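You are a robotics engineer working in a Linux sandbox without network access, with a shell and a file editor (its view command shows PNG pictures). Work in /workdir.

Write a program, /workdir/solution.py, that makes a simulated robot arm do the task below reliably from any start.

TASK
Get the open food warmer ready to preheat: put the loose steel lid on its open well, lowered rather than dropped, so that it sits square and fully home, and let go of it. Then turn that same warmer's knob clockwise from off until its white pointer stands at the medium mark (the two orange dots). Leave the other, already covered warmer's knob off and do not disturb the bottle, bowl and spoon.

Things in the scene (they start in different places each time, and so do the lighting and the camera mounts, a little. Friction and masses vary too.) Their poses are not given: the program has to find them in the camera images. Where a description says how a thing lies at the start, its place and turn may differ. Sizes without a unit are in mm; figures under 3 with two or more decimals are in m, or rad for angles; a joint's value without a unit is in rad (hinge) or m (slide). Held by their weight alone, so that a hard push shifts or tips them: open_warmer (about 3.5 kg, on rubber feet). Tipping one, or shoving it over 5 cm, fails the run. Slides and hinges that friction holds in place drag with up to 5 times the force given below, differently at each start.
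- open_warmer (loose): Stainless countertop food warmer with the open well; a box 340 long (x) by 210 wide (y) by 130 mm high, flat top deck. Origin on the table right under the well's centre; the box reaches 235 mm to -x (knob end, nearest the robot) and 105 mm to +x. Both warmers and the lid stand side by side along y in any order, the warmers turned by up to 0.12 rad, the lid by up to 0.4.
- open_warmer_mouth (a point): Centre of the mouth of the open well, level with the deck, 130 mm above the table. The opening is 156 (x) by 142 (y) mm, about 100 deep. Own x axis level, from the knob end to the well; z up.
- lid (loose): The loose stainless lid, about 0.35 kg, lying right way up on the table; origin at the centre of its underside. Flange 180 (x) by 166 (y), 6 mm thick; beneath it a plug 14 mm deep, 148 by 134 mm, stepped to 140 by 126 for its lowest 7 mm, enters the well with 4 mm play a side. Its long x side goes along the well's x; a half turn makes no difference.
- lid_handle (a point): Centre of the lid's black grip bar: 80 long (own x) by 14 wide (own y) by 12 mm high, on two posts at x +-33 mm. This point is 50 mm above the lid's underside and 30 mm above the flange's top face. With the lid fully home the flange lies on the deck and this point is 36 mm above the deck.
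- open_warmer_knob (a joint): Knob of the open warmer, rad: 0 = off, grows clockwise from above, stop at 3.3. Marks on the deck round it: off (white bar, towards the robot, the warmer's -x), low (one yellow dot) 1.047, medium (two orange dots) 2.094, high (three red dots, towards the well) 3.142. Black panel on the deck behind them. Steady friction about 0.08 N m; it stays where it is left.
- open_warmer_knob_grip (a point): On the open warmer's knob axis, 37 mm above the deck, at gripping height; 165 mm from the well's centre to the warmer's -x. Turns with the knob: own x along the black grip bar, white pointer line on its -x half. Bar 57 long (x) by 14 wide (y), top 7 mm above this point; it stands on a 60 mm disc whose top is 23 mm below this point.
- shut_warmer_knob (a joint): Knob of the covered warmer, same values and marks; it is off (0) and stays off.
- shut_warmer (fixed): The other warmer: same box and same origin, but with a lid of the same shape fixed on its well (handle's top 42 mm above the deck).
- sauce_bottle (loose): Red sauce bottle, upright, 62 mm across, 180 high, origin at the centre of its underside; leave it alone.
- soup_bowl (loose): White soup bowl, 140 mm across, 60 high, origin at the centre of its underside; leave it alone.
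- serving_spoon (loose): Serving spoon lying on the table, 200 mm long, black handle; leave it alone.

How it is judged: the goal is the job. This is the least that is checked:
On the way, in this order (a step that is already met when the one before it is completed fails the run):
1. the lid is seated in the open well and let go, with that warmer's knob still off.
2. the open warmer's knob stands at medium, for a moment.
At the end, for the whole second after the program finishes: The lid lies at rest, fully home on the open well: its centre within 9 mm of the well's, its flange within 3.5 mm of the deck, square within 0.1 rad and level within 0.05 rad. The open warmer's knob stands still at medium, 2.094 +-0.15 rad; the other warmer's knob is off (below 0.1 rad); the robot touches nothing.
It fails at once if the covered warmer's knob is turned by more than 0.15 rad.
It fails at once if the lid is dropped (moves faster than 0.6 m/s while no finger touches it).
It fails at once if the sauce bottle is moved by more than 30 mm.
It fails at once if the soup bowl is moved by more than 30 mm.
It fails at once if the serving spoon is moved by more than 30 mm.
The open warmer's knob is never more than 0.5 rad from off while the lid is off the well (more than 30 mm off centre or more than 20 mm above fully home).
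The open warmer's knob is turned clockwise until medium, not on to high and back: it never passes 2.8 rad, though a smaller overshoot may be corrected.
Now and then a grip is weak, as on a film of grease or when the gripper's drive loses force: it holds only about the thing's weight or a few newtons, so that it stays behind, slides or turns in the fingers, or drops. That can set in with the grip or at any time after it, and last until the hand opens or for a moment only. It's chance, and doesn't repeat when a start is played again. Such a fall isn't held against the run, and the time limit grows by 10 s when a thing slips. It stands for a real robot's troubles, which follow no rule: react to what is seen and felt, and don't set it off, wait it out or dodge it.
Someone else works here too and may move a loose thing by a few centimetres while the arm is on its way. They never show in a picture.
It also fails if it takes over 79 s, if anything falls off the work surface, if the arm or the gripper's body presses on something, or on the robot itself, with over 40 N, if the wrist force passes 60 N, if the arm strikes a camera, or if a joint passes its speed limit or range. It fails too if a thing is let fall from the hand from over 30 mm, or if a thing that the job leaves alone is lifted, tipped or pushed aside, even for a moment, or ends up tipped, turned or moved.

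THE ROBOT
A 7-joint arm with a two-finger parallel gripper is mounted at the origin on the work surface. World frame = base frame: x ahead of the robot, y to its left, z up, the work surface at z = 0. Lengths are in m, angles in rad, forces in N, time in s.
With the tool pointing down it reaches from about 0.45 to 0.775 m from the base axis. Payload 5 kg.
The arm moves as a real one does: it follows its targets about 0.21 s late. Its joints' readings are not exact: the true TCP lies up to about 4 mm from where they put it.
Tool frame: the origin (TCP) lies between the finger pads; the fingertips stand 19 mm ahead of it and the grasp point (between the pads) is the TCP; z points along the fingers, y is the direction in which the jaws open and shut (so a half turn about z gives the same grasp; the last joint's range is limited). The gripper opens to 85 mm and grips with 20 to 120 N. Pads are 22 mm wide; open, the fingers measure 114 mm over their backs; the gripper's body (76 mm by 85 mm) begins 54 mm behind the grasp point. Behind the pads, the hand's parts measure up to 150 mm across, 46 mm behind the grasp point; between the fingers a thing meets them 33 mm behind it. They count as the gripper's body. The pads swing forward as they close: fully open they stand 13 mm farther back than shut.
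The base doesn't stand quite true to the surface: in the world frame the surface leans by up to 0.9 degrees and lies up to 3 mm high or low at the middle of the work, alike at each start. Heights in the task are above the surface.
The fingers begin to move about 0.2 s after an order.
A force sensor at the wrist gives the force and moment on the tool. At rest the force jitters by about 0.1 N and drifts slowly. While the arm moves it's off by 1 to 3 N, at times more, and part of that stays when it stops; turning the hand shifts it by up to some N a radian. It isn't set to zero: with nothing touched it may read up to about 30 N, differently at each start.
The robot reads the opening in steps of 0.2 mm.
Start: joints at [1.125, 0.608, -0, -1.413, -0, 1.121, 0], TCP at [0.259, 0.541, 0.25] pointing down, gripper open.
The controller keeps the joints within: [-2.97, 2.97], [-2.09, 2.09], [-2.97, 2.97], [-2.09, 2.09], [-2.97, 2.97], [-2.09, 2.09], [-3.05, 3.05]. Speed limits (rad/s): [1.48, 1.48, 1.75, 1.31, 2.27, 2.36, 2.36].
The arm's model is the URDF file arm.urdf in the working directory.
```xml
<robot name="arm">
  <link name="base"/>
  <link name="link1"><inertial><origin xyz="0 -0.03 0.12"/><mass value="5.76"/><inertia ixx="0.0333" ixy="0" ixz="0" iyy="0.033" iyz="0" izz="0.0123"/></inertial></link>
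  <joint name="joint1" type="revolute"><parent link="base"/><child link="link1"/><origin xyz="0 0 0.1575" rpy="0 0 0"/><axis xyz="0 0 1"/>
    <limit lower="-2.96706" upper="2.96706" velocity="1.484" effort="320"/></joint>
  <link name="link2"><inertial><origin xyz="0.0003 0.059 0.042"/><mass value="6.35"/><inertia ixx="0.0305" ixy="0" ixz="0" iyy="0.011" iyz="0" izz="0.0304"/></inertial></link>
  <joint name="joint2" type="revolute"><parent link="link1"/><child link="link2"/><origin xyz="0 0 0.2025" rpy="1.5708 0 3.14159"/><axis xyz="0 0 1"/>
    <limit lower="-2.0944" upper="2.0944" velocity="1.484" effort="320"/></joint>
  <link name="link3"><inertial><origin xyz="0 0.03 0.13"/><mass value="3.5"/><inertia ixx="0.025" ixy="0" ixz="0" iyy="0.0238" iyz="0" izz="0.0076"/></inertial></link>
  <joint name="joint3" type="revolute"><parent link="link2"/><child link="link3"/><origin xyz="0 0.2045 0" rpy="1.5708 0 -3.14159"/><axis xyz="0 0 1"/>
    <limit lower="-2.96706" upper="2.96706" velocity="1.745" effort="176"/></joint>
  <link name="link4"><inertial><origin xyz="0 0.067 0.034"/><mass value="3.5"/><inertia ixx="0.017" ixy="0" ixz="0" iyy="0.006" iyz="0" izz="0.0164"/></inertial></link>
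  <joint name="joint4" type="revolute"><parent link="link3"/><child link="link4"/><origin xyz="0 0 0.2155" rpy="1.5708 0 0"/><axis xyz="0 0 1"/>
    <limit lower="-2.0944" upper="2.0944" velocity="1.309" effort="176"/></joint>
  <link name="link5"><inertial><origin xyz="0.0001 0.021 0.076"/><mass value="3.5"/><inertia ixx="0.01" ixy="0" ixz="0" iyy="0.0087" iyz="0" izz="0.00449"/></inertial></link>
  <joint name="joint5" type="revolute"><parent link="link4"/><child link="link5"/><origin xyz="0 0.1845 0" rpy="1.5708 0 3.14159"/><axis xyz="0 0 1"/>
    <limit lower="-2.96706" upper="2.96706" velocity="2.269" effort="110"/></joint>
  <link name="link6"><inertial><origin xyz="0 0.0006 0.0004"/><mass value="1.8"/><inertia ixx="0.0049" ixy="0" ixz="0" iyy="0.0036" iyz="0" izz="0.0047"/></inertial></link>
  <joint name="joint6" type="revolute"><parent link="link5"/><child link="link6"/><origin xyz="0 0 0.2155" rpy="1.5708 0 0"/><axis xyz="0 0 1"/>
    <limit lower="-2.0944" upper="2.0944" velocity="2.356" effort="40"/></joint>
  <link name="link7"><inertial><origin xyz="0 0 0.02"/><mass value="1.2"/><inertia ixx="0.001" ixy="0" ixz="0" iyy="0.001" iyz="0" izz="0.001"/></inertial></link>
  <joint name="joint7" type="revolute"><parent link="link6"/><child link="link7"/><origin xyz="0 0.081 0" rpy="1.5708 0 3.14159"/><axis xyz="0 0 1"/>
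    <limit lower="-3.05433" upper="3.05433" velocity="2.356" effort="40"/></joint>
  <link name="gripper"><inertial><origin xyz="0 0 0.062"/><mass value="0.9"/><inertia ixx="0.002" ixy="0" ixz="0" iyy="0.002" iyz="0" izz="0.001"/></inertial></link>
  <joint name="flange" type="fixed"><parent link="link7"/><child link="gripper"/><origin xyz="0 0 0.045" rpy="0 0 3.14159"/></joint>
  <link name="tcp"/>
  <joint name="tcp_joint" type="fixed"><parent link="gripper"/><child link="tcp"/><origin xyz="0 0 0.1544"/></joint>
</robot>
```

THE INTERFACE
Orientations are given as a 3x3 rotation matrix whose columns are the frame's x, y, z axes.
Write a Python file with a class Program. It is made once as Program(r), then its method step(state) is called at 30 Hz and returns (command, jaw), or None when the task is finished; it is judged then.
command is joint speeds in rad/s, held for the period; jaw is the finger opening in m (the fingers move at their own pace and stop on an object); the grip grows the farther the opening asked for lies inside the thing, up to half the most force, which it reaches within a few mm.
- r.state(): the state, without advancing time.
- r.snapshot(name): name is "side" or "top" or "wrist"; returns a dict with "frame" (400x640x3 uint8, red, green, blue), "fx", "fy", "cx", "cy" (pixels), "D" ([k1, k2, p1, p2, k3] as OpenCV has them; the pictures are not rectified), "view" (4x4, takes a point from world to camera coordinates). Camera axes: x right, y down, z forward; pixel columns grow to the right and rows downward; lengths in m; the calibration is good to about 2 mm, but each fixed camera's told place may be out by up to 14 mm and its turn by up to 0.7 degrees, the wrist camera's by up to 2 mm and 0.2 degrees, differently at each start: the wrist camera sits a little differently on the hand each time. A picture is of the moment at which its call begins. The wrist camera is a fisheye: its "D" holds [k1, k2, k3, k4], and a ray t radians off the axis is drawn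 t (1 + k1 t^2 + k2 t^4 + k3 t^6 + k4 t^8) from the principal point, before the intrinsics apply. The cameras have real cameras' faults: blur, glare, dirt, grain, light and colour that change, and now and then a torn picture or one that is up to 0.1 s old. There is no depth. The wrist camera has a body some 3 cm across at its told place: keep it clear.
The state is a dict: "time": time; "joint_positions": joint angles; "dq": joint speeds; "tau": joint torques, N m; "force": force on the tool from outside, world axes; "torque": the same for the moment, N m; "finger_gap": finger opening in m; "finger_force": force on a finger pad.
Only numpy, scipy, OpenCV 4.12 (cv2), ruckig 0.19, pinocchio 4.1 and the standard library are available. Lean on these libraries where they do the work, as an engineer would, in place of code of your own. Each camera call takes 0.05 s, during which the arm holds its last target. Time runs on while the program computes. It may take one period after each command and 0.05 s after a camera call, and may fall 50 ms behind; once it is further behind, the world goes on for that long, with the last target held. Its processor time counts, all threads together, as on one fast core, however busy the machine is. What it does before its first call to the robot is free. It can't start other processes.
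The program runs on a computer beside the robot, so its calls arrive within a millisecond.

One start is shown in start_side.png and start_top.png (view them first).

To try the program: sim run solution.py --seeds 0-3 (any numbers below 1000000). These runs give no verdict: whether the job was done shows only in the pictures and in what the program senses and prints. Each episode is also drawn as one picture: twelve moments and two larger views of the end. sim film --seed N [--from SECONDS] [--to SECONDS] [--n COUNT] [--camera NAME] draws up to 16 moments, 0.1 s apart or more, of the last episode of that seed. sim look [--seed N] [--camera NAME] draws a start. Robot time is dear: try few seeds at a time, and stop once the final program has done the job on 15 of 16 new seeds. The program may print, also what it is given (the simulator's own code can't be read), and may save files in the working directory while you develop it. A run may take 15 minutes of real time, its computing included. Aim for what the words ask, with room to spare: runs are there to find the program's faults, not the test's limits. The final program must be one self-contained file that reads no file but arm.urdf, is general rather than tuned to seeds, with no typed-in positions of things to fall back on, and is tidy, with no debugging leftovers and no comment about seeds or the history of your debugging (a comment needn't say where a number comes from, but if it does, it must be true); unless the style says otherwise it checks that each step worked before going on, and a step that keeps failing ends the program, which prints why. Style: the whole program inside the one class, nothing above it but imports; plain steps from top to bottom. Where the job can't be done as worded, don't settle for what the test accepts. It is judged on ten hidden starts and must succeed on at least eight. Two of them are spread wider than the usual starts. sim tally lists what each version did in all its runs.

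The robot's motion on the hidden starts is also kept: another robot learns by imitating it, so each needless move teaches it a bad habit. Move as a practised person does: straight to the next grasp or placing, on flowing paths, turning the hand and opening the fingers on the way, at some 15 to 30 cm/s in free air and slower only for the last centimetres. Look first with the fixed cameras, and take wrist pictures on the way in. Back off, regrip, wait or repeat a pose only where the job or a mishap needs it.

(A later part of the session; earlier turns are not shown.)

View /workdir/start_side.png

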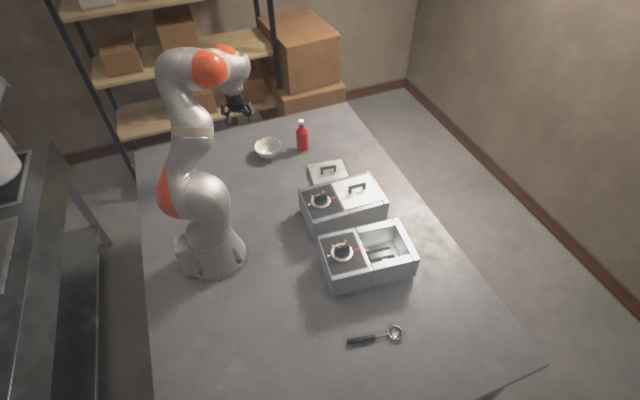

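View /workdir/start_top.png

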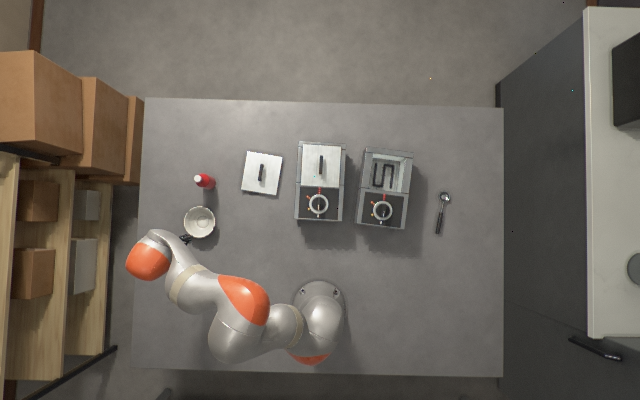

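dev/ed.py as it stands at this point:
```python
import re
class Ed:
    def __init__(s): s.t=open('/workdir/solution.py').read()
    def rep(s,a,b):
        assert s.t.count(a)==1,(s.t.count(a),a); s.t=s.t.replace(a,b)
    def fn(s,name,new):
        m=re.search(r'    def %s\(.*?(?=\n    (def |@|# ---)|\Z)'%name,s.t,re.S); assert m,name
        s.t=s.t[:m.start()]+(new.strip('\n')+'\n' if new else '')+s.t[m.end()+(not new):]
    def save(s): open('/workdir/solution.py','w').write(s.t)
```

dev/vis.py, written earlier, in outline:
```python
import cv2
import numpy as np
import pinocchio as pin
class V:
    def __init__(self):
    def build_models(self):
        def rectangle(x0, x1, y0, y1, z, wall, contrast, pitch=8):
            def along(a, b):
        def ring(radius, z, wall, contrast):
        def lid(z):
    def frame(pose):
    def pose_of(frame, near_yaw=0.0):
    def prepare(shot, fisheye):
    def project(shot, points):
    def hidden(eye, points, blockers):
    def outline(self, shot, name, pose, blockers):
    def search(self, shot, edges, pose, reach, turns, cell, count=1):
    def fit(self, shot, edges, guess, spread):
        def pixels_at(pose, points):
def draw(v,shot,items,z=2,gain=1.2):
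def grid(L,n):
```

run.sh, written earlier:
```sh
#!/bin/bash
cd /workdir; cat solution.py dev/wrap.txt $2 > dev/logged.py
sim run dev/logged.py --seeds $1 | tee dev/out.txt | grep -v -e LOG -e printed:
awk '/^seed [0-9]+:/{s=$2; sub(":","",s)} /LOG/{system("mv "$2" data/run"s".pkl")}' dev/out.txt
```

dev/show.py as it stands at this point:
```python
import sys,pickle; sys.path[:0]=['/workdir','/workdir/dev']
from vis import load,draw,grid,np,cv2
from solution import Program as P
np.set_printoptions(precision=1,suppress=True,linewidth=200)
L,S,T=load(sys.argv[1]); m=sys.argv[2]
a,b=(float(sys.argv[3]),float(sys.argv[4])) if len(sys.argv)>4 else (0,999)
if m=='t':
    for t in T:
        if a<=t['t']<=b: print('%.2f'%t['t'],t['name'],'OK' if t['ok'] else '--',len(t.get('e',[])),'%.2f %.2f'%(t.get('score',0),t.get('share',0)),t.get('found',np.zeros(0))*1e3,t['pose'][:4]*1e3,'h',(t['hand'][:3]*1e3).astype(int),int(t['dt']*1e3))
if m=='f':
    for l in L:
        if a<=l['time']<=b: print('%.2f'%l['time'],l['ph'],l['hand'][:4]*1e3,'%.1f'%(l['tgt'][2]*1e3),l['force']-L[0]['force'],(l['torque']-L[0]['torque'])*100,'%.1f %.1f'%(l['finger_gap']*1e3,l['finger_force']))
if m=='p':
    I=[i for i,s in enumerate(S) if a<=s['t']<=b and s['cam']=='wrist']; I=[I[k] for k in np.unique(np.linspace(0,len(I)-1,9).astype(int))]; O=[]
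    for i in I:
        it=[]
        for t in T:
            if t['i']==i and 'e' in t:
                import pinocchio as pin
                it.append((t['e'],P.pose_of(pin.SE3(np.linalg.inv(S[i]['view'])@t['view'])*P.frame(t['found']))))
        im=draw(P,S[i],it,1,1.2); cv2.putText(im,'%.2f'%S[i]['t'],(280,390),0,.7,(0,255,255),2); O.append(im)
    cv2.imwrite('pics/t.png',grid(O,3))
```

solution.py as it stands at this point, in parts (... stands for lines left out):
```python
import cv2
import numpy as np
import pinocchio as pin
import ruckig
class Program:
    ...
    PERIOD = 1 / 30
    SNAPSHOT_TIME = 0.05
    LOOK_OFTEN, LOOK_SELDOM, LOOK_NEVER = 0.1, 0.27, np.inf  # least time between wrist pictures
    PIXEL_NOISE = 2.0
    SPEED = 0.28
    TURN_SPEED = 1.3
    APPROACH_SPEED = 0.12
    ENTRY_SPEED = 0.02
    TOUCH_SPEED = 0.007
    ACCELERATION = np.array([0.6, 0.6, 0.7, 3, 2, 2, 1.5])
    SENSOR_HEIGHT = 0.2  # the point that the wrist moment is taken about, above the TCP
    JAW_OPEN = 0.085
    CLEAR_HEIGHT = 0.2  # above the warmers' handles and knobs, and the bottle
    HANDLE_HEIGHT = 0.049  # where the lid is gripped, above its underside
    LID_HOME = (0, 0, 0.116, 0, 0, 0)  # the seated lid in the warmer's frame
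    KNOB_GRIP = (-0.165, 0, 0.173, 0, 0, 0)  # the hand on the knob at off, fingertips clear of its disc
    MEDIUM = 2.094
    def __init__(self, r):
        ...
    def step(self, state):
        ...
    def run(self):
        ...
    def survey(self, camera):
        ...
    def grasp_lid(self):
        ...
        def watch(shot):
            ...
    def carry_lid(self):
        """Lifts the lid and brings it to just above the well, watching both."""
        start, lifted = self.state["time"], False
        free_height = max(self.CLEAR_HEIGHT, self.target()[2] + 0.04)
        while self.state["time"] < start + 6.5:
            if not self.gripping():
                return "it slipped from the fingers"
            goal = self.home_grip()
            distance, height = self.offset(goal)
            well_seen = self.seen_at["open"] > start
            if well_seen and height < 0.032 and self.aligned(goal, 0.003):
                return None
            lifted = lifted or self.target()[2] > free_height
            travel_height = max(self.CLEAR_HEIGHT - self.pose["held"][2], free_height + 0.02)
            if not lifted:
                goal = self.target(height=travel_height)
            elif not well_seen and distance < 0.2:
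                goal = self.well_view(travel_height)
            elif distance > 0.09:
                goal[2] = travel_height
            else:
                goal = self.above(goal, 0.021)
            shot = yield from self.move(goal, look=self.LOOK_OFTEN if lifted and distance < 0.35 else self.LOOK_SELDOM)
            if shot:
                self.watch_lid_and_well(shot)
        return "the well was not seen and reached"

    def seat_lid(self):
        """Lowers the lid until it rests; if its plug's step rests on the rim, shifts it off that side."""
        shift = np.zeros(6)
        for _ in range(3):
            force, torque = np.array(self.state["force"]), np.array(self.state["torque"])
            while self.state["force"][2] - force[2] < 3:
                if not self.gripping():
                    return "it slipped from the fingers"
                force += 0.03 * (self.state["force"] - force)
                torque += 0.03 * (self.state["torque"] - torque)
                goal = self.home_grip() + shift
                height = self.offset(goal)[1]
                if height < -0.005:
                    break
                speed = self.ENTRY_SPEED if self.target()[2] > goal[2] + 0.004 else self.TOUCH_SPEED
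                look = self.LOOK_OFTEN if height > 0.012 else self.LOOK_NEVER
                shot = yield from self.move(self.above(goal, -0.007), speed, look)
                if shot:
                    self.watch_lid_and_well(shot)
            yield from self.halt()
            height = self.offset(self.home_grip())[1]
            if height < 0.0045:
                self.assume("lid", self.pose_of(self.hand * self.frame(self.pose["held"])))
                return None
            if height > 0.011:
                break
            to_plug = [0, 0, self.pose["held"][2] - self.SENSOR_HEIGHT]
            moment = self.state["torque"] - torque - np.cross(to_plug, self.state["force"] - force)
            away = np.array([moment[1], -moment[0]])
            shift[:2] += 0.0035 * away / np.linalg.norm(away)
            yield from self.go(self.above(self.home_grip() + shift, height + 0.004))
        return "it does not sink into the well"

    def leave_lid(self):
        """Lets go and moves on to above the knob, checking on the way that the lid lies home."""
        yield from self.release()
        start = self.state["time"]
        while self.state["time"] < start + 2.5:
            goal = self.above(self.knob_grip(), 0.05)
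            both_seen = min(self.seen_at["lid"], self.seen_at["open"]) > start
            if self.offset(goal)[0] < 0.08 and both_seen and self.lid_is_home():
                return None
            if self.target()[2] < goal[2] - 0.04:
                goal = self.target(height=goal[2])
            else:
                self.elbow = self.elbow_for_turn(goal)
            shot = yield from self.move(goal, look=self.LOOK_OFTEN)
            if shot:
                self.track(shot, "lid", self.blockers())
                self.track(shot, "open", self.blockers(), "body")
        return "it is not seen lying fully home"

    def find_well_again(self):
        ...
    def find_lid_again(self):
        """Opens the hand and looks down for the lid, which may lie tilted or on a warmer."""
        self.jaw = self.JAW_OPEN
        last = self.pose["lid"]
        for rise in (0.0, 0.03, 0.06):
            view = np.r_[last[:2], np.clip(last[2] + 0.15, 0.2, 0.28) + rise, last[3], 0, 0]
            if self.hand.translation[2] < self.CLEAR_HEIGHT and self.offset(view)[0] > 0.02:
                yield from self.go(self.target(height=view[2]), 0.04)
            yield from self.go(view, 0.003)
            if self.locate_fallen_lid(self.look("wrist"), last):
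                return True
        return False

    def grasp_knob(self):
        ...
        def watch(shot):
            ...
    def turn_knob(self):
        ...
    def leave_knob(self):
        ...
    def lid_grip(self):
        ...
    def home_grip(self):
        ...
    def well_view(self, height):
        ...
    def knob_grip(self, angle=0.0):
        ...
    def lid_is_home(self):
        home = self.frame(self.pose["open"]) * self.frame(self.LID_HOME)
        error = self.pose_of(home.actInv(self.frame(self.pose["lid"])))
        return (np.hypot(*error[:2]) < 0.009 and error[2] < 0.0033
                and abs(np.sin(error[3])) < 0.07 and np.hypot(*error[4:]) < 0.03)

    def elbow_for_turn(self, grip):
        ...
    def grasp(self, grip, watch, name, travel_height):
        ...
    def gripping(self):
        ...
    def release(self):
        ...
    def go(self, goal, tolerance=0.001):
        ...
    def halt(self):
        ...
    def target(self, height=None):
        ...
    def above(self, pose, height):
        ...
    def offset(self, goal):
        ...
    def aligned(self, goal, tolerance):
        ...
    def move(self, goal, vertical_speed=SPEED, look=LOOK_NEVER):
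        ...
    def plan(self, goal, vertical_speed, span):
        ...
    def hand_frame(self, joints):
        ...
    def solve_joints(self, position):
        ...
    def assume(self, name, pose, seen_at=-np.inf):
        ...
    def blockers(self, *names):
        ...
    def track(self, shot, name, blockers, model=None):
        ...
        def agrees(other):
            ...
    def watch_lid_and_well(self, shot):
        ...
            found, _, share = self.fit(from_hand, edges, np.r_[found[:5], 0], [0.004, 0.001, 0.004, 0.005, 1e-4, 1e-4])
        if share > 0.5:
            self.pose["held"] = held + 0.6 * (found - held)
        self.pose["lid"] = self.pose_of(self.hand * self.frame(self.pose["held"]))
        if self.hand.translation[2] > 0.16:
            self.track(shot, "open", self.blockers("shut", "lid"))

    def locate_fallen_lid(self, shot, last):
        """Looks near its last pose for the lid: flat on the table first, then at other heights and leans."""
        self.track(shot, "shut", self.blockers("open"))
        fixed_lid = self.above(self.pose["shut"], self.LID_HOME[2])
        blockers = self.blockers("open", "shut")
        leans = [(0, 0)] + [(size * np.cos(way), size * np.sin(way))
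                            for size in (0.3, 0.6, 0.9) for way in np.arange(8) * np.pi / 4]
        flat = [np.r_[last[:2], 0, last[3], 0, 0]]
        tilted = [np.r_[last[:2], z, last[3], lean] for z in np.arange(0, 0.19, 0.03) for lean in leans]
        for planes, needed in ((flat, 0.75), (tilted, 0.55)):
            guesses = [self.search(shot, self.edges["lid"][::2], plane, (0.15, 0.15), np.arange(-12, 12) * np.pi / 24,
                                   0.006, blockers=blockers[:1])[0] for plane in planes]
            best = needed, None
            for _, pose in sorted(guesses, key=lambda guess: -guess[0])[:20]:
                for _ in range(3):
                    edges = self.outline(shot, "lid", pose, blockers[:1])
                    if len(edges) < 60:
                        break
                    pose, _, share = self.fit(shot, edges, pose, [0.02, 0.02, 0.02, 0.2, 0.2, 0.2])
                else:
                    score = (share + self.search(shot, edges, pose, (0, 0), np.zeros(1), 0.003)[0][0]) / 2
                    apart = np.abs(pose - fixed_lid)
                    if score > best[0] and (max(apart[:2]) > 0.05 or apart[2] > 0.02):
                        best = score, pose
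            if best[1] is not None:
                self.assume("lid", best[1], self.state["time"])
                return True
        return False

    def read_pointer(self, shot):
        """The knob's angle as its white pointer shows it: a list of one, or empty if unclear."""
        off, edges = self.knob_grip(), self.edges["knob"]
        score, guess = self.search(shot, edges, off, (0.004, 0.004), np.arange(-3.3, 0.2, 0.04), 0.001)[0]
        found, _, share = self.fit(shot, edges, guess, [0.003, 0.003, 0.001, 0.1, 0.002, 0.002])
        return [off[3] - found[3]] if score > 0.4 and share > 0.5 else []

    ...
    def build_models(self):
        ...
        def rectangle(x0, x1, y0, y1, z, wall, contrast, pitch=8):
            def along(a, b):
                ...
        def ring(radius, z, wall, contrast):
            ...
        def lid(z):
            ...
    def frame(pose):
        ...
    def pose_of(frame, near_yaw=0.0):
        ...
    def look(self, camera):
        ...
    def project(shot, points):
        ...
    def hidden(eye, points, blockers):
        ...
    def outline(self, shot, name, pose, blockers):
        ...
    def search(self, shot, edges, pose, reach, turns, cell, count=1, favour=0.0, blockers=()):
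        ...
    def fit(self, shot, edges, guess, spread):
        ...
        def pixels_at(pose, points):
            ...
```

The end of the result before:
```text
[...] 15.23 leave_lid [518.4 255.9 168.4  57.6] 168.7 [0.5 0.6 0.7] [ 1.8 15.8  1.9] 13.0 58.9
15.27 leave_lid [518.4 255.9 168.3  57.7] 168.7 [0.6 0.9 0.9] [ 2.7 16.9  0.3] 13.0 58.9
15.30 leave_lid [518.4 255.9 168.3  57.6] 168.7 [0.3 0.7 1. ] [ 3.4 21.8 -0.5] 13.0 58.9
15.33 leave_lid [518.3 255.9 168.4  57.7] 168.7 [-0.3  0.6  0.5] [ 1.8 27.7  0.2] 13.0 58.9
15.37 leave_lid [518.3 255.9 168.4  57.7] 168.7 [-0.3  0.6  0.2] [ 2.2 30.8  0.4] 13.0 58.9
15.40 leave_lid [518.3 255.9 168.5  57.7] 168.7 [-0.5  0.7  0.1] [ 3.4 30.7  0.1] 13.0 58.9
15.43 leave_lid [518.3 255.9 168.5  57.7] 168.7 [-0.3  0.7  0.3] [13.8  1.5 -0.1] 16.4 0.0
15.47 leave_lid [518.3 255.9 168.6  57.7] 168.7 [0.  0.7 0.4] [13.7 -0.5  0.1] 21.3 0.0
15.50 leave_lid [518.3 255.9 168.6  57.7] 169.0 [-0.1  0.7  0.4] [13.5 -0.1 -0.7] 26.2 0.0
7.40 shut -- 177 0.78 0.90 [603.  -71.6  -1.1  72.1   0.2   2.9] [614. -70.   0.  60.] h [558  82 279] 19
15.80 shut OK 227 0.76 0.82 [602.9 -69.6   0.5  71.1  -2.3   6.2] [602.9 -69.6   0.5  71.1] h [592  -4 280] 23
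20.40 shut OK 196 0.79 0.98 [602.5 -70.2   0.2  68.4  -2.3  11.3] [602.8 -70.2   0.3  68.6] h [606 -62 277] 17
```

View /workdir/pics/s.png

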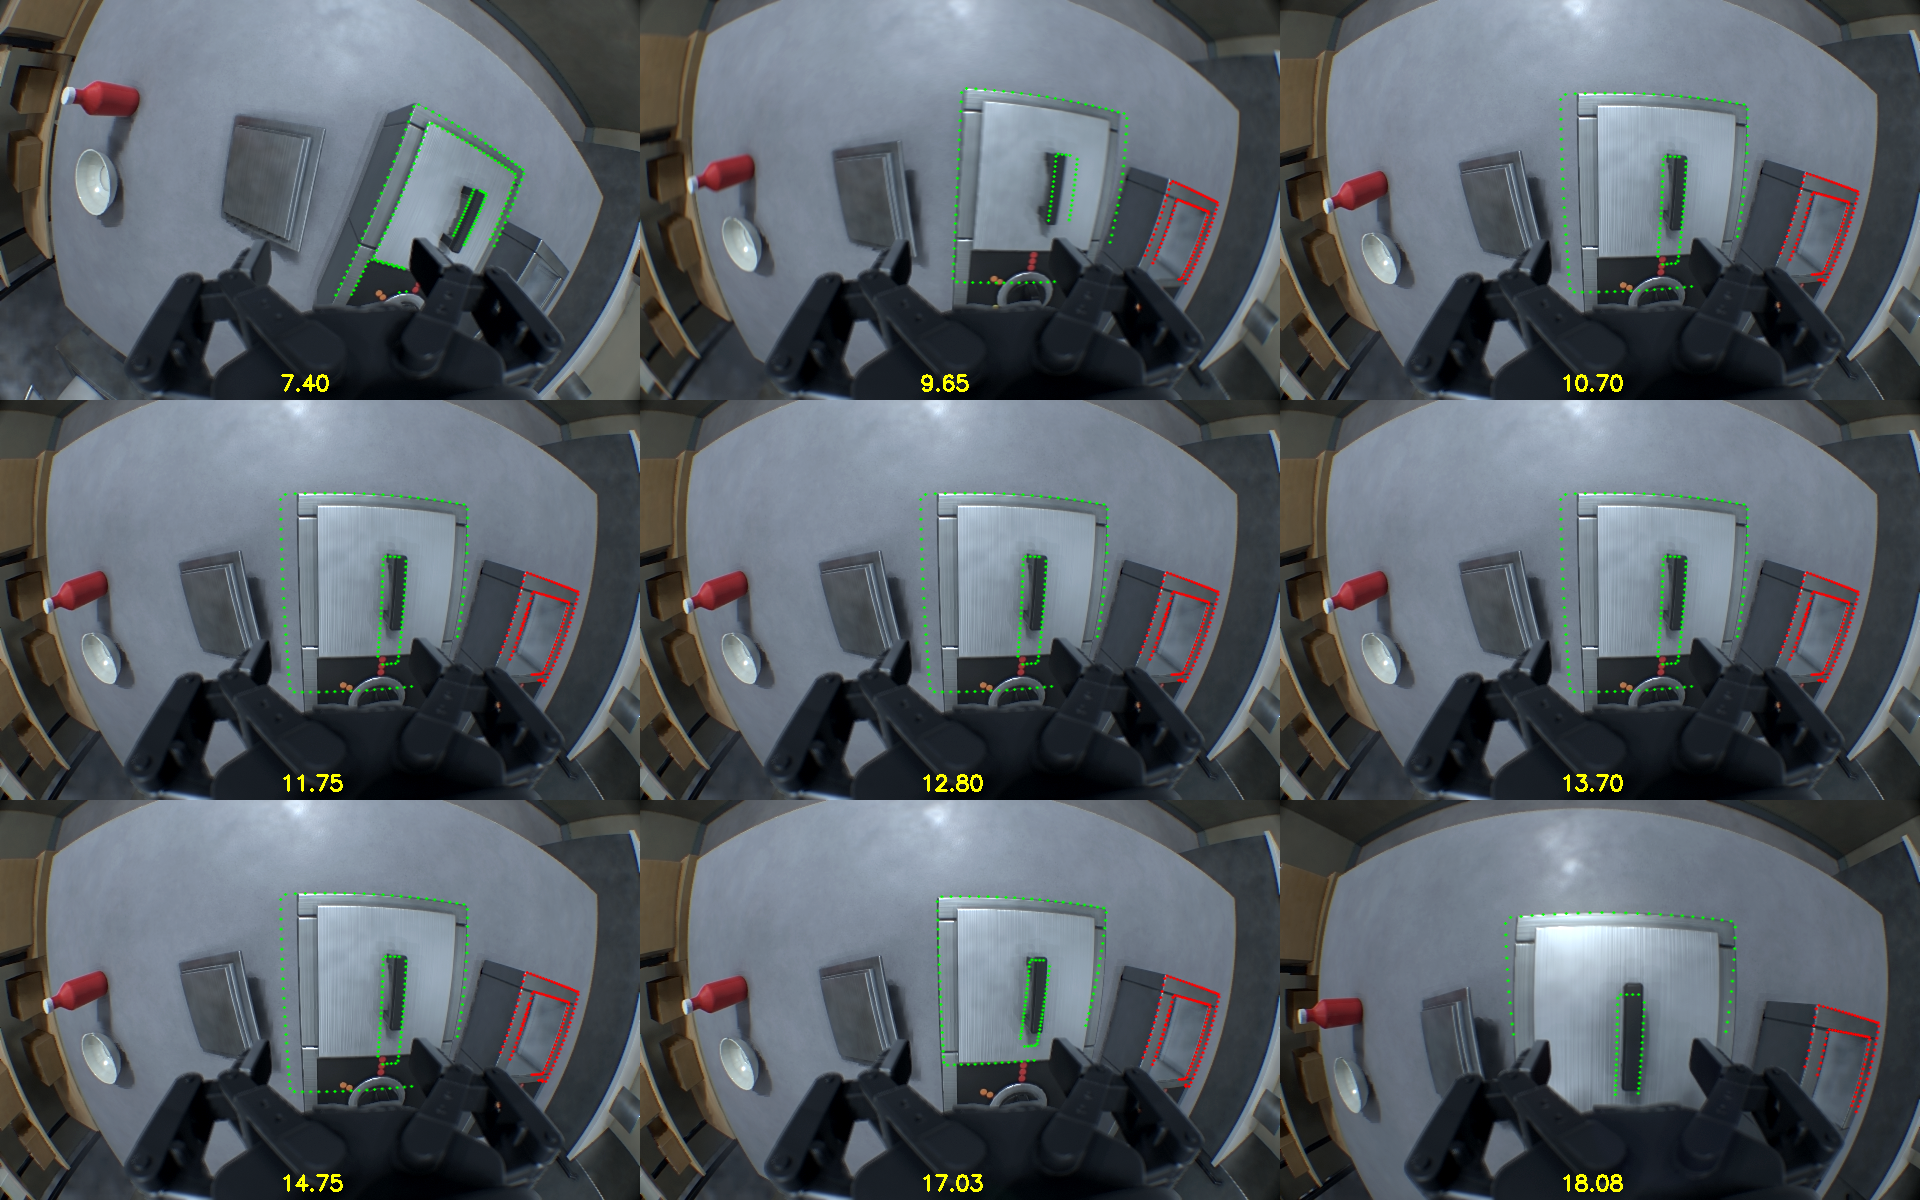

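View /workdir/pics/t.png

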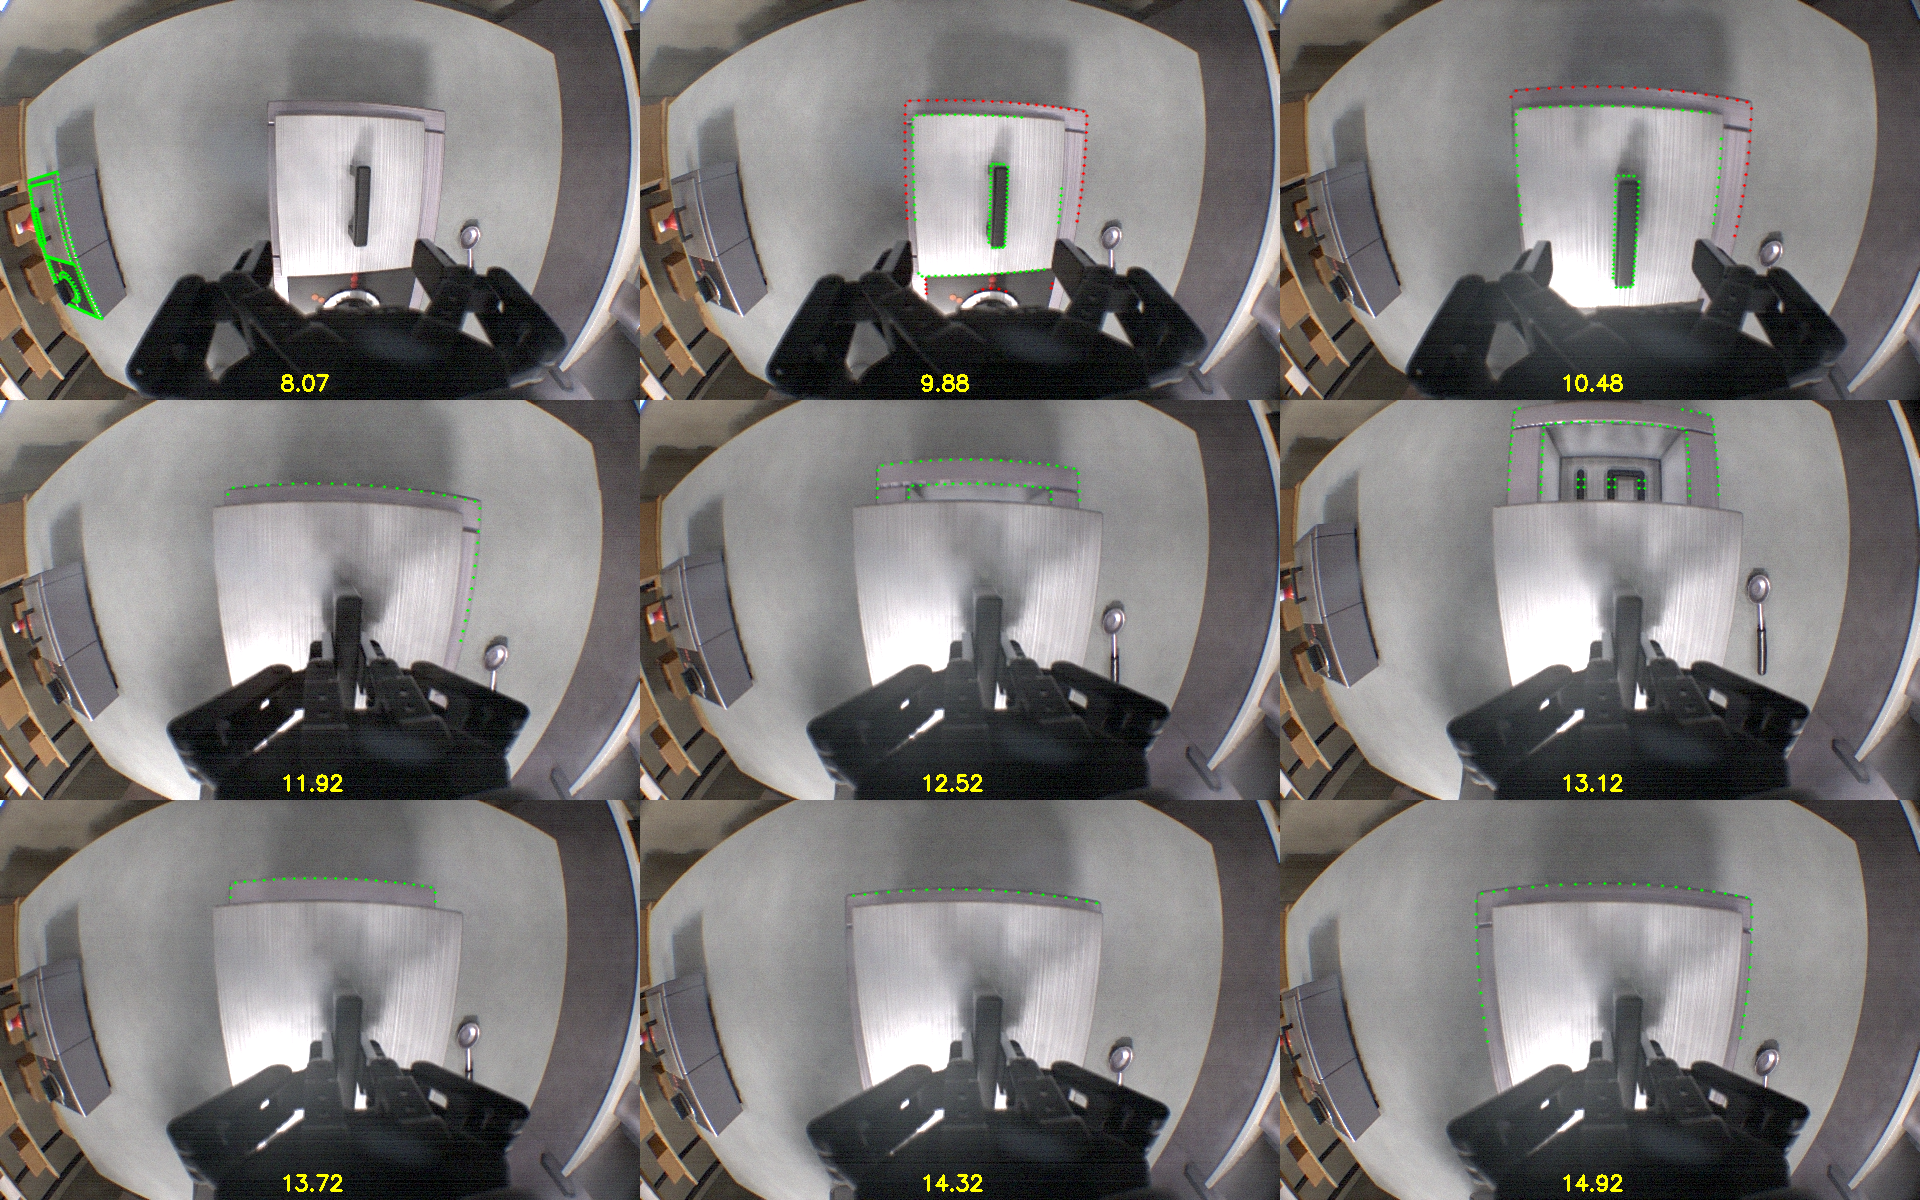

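```bash
cd /workdir; cat > dev/e4.py <<'E'
from ed import Ed
e=Ed()
e.rep("    ENTRY_SPEED = 0.02\n    TOUCH_SPEED = 0.007\n","    ENTRY_SPEED = 0.018\n    TOUCH_SPEED = 0.007\n    PRESS_SPEED = 0.004\n")
e.fn('seat_lid','''
    def seat_lid(self):
        """Lowers the lid home; if its plug's step rests on the rim, shifts it off that side."""
        shift = np.zeros(6)
        for _ in range(3):
            moment = yield from self.lower_lid(shift)
            if not self.gripping():
                return "it slipped from the fingers"
            height = self.offset(self.home_grip())[1]
            if height < 0.004:
                self.assume("lid", self.pose_of(self.hand * self.frame(self.pose["held"])))
                return None
            if height > 0.009:
                break
            away = np.array([moment[1], -moment[0]])
            shift[:2] += 0.0035 * away / np.linalg.norm(away)
            yield from self.go(self.above(self.home_grip() + shift, 0.011))
        return "it does not sink into the well"

    def lower_lid(self, shift):
        """Goes down until the lid rests, and returns the contact's moment about the plug.

        An early touch may be just the low edge of a lid that hangs askew: a light press levels it.
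        """
        force, torque = np.array(self.state["force"]), np.array(self.state["torque"])
        start, touched = self.state["time"], False
        while self.gripping() and self.state["time"] < start + 6:
            goal = self.home_grip() + shift
            height, load = self.offset(goal)[1], self.state["force"][2] - force[2]
            if load > (3 if height < 0.003 else 9) or height < -0.005:
                break
            if load < 1.5:  # follow the sensor's drift
                force += 0.03 * (self.state["force"] - force)
                torque += 0.03 * (self.state["torque"] - torque)
            if load > 3 and not touched:
                touched = True
                yield from self.halt()
                continue
            speed = self.ENTRY_SPEED if self.target()[2] > goal[2] + 0.004 else self.TOUCH_SPEED
            look = self.LOOK_OFTEN if height > 0.012 and not touched else self.LOOK_NEVER
            shot = yield from self.move(self.above(goal, -0.007), self.PRESS_SPEED if touched else speed, look)
            if shot:
                self.watch_lid_and_well(shot)
        yield from self.halt()
        to_plug = [0, 0, self.pose["held"][2] - self.SENSOR_HEIGHT]
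        return self.state["torque"] - torque - np.cross(to_plug, self.state["force"] - force)
''')
e.rep("            elif distance > 0.09:\n","            elif distance > 0.09 or np.linalg.norm((self.target() - goal)[:2]) > 0.045:\n")
a=e.t.index("    def locate_fallen_lid"); 
e.fn('locate_fallen_lid','''
    def locate_fallen_lid(self, shot, last):
        """Looks near its last pose for the lid: flat on the table first, then at other heights and leans."""
        self.track(shot, "shut", self.blockers("open"))
        shut = self.pose["shut"] if self.rival["shut"] is None else self.rival["shut"]
        fixed_handle = self.project(shot, self.above(shut, self.LID_HOME[2] + self.HANDLE_HEIGHT)[:3])
        leans = [(0, 0)] + [(size * np.cos(way), size * np.sin(way))
                            for size in (0.3, 0.6, 0.9) for way in np.arange(8) * np.pi / 4]
        flat = [np.r_[last[:2], 0, last[3], 0, 0]]
        tilted = [np.r_[last[:2], z, last[3], lean] for z in np.arange(0, 0.19, 0.03) for lean in leans]
        for planes, needed in ((flat, 0.75), (tilted, 0.65)):
            guesses = [self.search(shot, self.edges["lid"][::2], plane, (0.15, 0.15), np.arange(-12, 12) * np.pi / 24,
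                                   0.006, blockers=self.blockers())[0] for plane in planes]
            guesses.sort(key=lambda guess: -guess[0])
            matches = [self.refine_lid(shot, pose) for _, pose in guesses[:20]]
            for score, pose in sorted(matches, key=lambda match: -match[0]):
                handle = self.project(shot, self.above(pose, self.HANDLE_HEIGHT)[:3])
                if score > needed and np.linalg.norm(handle - fixed_handle) > 25:
                    self.assume("lid", pose, self.state["time"])
                    return True
        return False

    def refine_lid(self, shot, pose):
        """Fits a rough pose of the lid freely; returns its score and the pose."""
        for _ in range(3):
            edges = self.outline(shot, "lid", pose, self.blockers())
            if len(edges) < 60:
                return 0.0, pose
            pose, _, share = self.fit(shot, edges, pose, [0.02, 0.02, 0.02, 0.2, 0.2, 0.2])
        return (share + self.search(shot, edges, pose, (0, 0), np.zeros(1), 0.003)[0][0]) / 2, pose
''')
e.save()
E
python3 dev/e4.py; cat > dev/t3.py <<'E'
import sys; sys.path[:0]=['/workdir','/workdir/dev']
from vis import load
from solution import *
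np.set_printoptions(precision=3,suppress=True,linewidth=200)
class R:
    def state(s): return s.s['st']
    def snapshot(s,n): return s.s
for n in sys.argv[1:]:
    L,S,T=load(n)
    for t in T:
        if t['name']=='shut':
            r=R(); r.s=S[t['i']]; p=Program(r); l=[l for l in L if l['time']<t['t']][-1]
            for k,v in l['pose'].items(): p.assume(k,v)
            sc=[]; f=p.refine_lid
            p.refine_lid=lambda *a:(sc.append(f(*a)),sc[-1])[1]
            print(n,round(t['t'],1),p.locate_fallen_lid(p.look('wrist'),p.pose['lid']),p.pose['lid'],np.sort([s for s,_ in sc])[::-1].round(2))
E
OPENBLAS_NUM_THREADS=1 python3 dev/t3.py 2 6 7 8 10
cat > dev/err.txt <<'E'
    def home_grip(s):
        if not hasattr(s,'bias'):
            k=int(abs(s.L[0]['force'][0])*100)%4; s.bias=np.r_[[(.0055,0),(0,-.0055),(.02,.015),(-.005,.005)][k],0,0,0,0]; print('BIAS',s.bias)
        return super().home_grip()+s.bias
    def find_well_again(s):
        s.bias*=0; return (yield from super().find_well_again())
    def turn_knob(s):
        first=not hasattr(s,'tk'); s.tk=1
        if first: s.MEDIUM=1.2
        o=yield from super().turn_knob(); s.MEDIUM=2.094
        return o
E
time dev/run.sh 9,12,13,14 dev/err.txt
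```

```text
2 6.0 True [ 0.531 -0.194 -0.     0.929  0.026 -0.006] [0.91]
6 8.1 True [ 0.602 -0.27   0.124 -0.024  0.086  0.052] [0.8  0.79 0.79 0.79 0.78 0.78 0.7  0.67 0.63 0.62 0.61 0.6  0.6  0.58 0.58 0.55 0.55 0.53 0.52 0.5  0.36]
7 7.4 False [0.558 0.085 0.193 0.412 0.    0.001] [0.82 0.82 0.74 0.7  0.68 0.67 0.61 0.59 0.54 0.54 0.48 0.46 0.42 0.4  0.39 0.39 0.38 0.34 0.33 0.33 0.3 ]
7 15.8 False [ 0.591 -0.005  0.194  0.056 -0.005  0.062] [0.84 0.84 0.84 0.84 0.84 0.84 0.84 0.84 0.84 0.83 0.83 0.75 0.74 0.73 0.65 0.62 0.59 0.57 0.5  0.49 0.46]
7 20.4 False [ 0.607 -0.063  0.148  0.078  0.052 -0.195] [0.9  0.88 0.87 0.87 0.87 0.87 0.87 0.87 0.87 0.87 0.87 0.87 0.73 0.73 0.63 0.59 0.58 0.56 0.52 0.51 0.28]
8 8.9 True [ 0.593  0.048  0.    -0.002 -0.01   0.027] [0.82]
10 8.0 False [ 0.603  0.047  0.199 -0.082 -0.005  0.007] [0.64 0.62 0.61 0.6  0.55 0.51 0.51 0.5  0.5  0.49 0.49 0.47 0.44 0.43 0.43 0.43 0.41 0.4  0.38 0.36 0.36]
10 12.9 True [ 0.593  0.001  0.138 -0.151  0.253 -0.018] [0.69 0.69 0.68 0.61 0.6  0.55 0.53 0.53 0.53 0.52 0.52 0.51 0.51 0.48 0.45 0.45 0.44 0.42 0.38 0.37 0.31]
seed 9: ran (22.66 s, 0.11 s of it while the program computed)
  peaks (forces smoothed over 0.04 s; joint_speed as a share of its limit): {'wrist_N': 15.19, 'joint_speed': 0.58}; upsets: ['lid was moved 22 mm at 2.3 s']
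    0.0 grasp_lid; BIAS [0.0055 0.     0.     0.     0.     0.    ]
    3.9 carry_lid; 8.6 seat_lid; halt h=8.9 held [  0.7   0.6 -48.6  -1.1   0.    0. ]; halt h=7.7 held [  0.7   0.6 -48.6  -1.1   0.    0. ]; halt h=1.3 held [  0.7   0.6 -48.6  -1.1   0.    0. ]; 11.6 leave_lid; home err [ 1.8 -0.7  1.5  7.9 -4.1  1. ]; 13.1 grasp_knob; 14.6 turn_knob; 16.2 leave_knob; Knob: the pointer is not seen at medium.
    17.4 grasp_knob; 18.8 turn_knob; 20.2 leave_knob; Done: the lid is home and the knob stands at 2.10 rad.
    21.4 ; 
seed 12: ran (21.18 s, 0.12 s of it while the program computed)
  peaks (forces smoothed over 0.04 s; joint_speed as a share of its limit): {'wrist_N': 24.65, 'joint_speed': 0.56}
    0.0 grasp_lid; BIAS [ 0.     -0.0055  0.      0.      0.      0.    ]
    3.5 carry_lid; 7.6 seat_lid; halt h=9.3 held [ -0.5   1.4 -50.3  -2.   -0.    0. ]; halt h=8.1 held [ -0.5   1.4 -50.3  -2.   -0.    0. ]; halt h=1.5 held [ -0.5   1.4 -50.3  -2.   -0.    0. ]; 10.1 leave_lid; home err [-0.9 -2.6  1.7 -0.3  0.2 -1.2]; 11.6 grasp_knob; 13.2 turn_knob; 14.8 leave_knob; Knob: the pointer is not seen at medium.
    15.9 grasp_knob; 17.4 turn_knob; 18.7 leave_knob; Done: the lid is home and the knob stands at 2.06 rad.
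    19.9 ; 
seed 13: ran (22.06 s, 0.11 s of it while the program computed)
  peaks (forces smoothed over 0.04 s; joint_speed as a share of its limit): {'wrist_N': 13.58, 'joint_speed': 0.65}; upsets: ['lid was moved 32 mm at 1.5 s']
    0.0 grasp_lid; BIAS [ 0.     -0.0055  0.      0.      0.      0.    ]
    3.6 carry_lid; 7.9 seat_lid; halt h=8.3 held [ -0.8  -1.4 -49.7   4.4   0.    0. ]; halt h=7.2 held [ -0.8  -1.4 -49.7   4.4   0.    0. ]; halt h=1.7 held [ -0.8  -1.4 -49.7   4.4   0.    0. ]; 10.9 leave_lid; home err [ 1.3 -1.   1.5 -0.9  6.4  1.2]; 12.4 grasp_knob; 14.0 turn_knob; 15.6 leave_knob; Knob: the pointer is not seen at medium.
    16.7 grasp_knob; 18.2 turn_knob; 19.6 leave_knob; Done: the lid is home and the knob stands at 2.08 rad.
    20.8 ; 
seed 14: ran (21.58 s, 0.15 s of it while the program computed)
  peaks (forces smoothed over 0.04 s; joint_speed as a share of its limit): {'wrist_N': 21.62, 'joint_speed': 0.54}
    0.0 grasp_lid; BIAS [ 0.     -0.0055  0.      0.      0.      0.    ]
    4.2 carry_lid; 8.3 seat_lid; halt h=9.8 held [  0.5   0.7 -50.3   2.4  -0.    0. ]; halt h=8.9 held [  0.5   0.7 -50.3   2.4  -0.    0. ]; halt h=2.0 held [  0.5   0.7 -50.3   2.4  -0.    0. ]; 10.7 leave_lid; home err [-2.8 -2.8  0.9 -6.4 -6.2  0.1]; 12.1 grasp_knob; 13.6 turn_knob; 15.2 leave_knob; Knob: the pointer is not seen at medium.
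    16.3 grasp_knob; 17.8 turn_knob; 19.1 leave_knob; Done: the lid is home and the knob stands at 2.04 rad.
    20.3 ; 
seed 9 drawn, picture: /workdir/pics/film_30_9.png
seed 12 drawn, picture: /workdir/pics/film_30_12.png
seed 13 drawn, picture: /workdir/pics/film_30_13.png
seed 14 drawn, picture: /workdir/pics/film_30_14.png
4 run

real	1m17.461s
user	0m0.069s
sys	0m0.050s
```

```bash
cd /workdir; sed -i 's/if height < 0.004:/if height < 0.0048:/; s/if height > 0.009:/if height > 0.0115:/; s/(tilted, 0.65)/(tilted, 0.6)/; s/error\[2\] < 0.0033/error[2] < 0.0035/' solution.py; OPENBLAS_NUM_THREADS=1 python3 dev/t3.py 7 10 | cut -c1-70
cat > dev/plot.py <<'E'
import sys; sys.path[:0]=['/workdir/dev']
from vis import *
O=[]
for n in sys.argv[1:]:
    L,S,T=load(n); t=np.array([l['time'] for l in L]); H=np.array([l['hand'] for l in L]); im=np.full((300,1800,3),255,np.uint8)
    pl=lambda x,y,c:cv2.polylines(im,[np.c_[x,y].astype(np.int32)],False,c,1,cv2.LINE_AA)
    pl(280-H[:,1]*450,390-H[:,0]*450,(0,0,0)); pl(790-H[:,1]*450,280-H[:,2]*900,(255,0,0))
    v=np.linalg.norm(np.diff(H[:,:3],axis=0),axis=1)/np.diff(t); pl(1020+t[1:]*35,280-v*700,(0,0,255)); pl(1020+t[1:]*35,280-abs(np.diff(np.unwrap(H[:,3]))/np.diff(t))*100,(0,150,0)); pl([1020,1800],[70,70],(180,)*3)
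    cv2.putText(im,n,(5,25),0,.8,(0,0,0),2); O.append(im)
cv2.imwrite('pics/t.png',np.vstack(O))
E
python3 dev/plot.py 9 12 13 14; python3 dev/show.py 9 t 4 9
```

View /workdir/pics/t.png

```text
7 7.4 False [0.558 0.085 0.193 0.412 0.    0.001] [0.82 0.82 0.74 0.7 
7 15.8 False [ 0.591 -0.005  0.194  0.056 -0.005  0.062] [0.84 0.84 0.
7 20.4 False [ 0.607 -0.063  0.148  0.078  0.052 -0.195] [0.9  0.88 0.
10 8.0 True [ 0.597 -0.003  0.137 -0.106  0.278 -0.021] [0.64 0.62 0.6
10 12.9 True [ 0.593  0.001  0.138 -0.151  0.253 -0.018] [0.69 0.69 0.
4.86 open -- 0 0.00 0.00 [] [ 691.5 -215.     0.    60. ] h [610 332 194] 0
5.17 open -- 0 0.00 0.00 [] [ 691.5 -215.     0.    60. ] h [617 312 241] 0
5.49 open -- 0 0.28 0.00 [] [ 691.5 -215.     0.    60. ] h [629 243 247] 4
5.81 open -- 0 0.34 0.00 [] [ 691.5 -215.     0.    60. ] h [641 156 247] 9
5.96 open -- 174 0.46 0.72 [ 672.4 -228.6   -0.7   59.2    1.1   -3.6] [ 691.5 -215.     0.    60. ] h [646 115 247] 26
6.11 open -- 166 0.49 0.56 [ 671.2 -216.6   -1.5   54.9    7.7    0.8] [ 691.5 -215.     0.    60. ] h [652  73 247] 27
6.26 open -- 0 0.27 0.00 [] [ 691.5 -215.     0.    60. ] h [657  32 247] 11
6.41 open -- 0 0.32 0.00 [] [ 691.5 -215.     0.    60. ] h [663  -8 247] 7
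6.56 open -- 0 0.31 0.00 [] [ 691.5 -215.     0.    60. ] h [668 -50 247] 7
6.71 open -- 64 0.46 0.45 [ 691.1 -215.3    0.3   71.9   -0.4   -0.1] [ 691.5 -215.     0.    60. ] h [673 -91 247] 15
6.86 open OK 60 0.46 0.55 [ 691.8 -217.3    1.3   64.2   -0.5    0.3] [ 691.9 -217.3    1.2   63.9] h [ 671 -126  247] 11
7.01 open -- 42 0.50 0.40 [ 690.8 -217.6    1.1   69.6   -0.4   -0. ] [ 691.9 -217.3    1.2   63.9] h [ 659 -152  247] 9
7.16 open -- 61 0.60 0.89 [ 671.8 -220.3   -0.9   56.2    0.7    1.1] [ 691.9 -217.3    1.2   63.9] h [ 636 -173  248] 12
7.31 open OK 55 0.62 0.65 [ 673.8 -221.4   -1.8   66.     0.4    3. ] [ 673.8 -221.4   -1.8   66. ] h [ 612 -185  248] 11
7.46 open OK 63 0.71 0.65 [ 675.3 -221.5   -2.9   64.7    0.7    4.6] [ 675.2 -221.5   -2.6   64.9] h [ 597 -191  248] 11
7.61 open OK 65 0.71 0.72 [ 676.3 -221.    -3.2   59.3    0.5    5.3] [ 675.9 -221.2   -2.9   62.1] h [ 594 -196  248] 14
7.76 open OK 62 0.74 0.69 [ 676.4 -220.7   -3.5   58.5   -0.2    5.7] [ 676.1 -221.    -3.    61.3] h [ 604 -201  247] 11
7.91 open OK 55 0.73 0.69 [ 675.6 -220.4   -3.7   56.5   -0.1    5.4] [ 675.6 -220.8   -3.2   59.7] h [ 623 -206  247] 11
8.06 open OK 25 0.84 1.00 [ 675.3 -219.8   -3.6   52.     0.3    5.1] [ 675.4 -220.5   -3.2   57.2] h [ 645 -211  247] 7
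8.21 open OK 22 0.75 0.95 [ 674.6 -219.6   -3.1   46.6    0.3    4.6] [ 675.  -220.3   -3.2   54.1] h [ 665 -214  242] 11
8.36 open -- 0 0.00 0.00 [] [ 675.  -220.3   -3.2   54.1] h [ 677 -218  225] 0
8.51 open -- 0 0.00 0.00 [] [ 675.  -220.3   -3.2   54.1] h [ 680 -220  203] 0
8.66 open -- 0 0.00 0.00 [] [ 675.  -220.3   -3.2   54.1] h [ 680 -220  188] 0
8.81 open OK 33 0.76 0.94 [ 674.8 -220.4   -3.2   67.    -0.2    5.9] [ 674.9 -220.3   -3.2   62.9] h [ 680 -221  182] 12
8.96 open OK 33 0.75 0.85 [ 674.8 -220.2   -3.2   67.5   -0.4    6.2] [ 674.9 -220.2   -3.2   64.9] h [ 680 -221  179] 11
```

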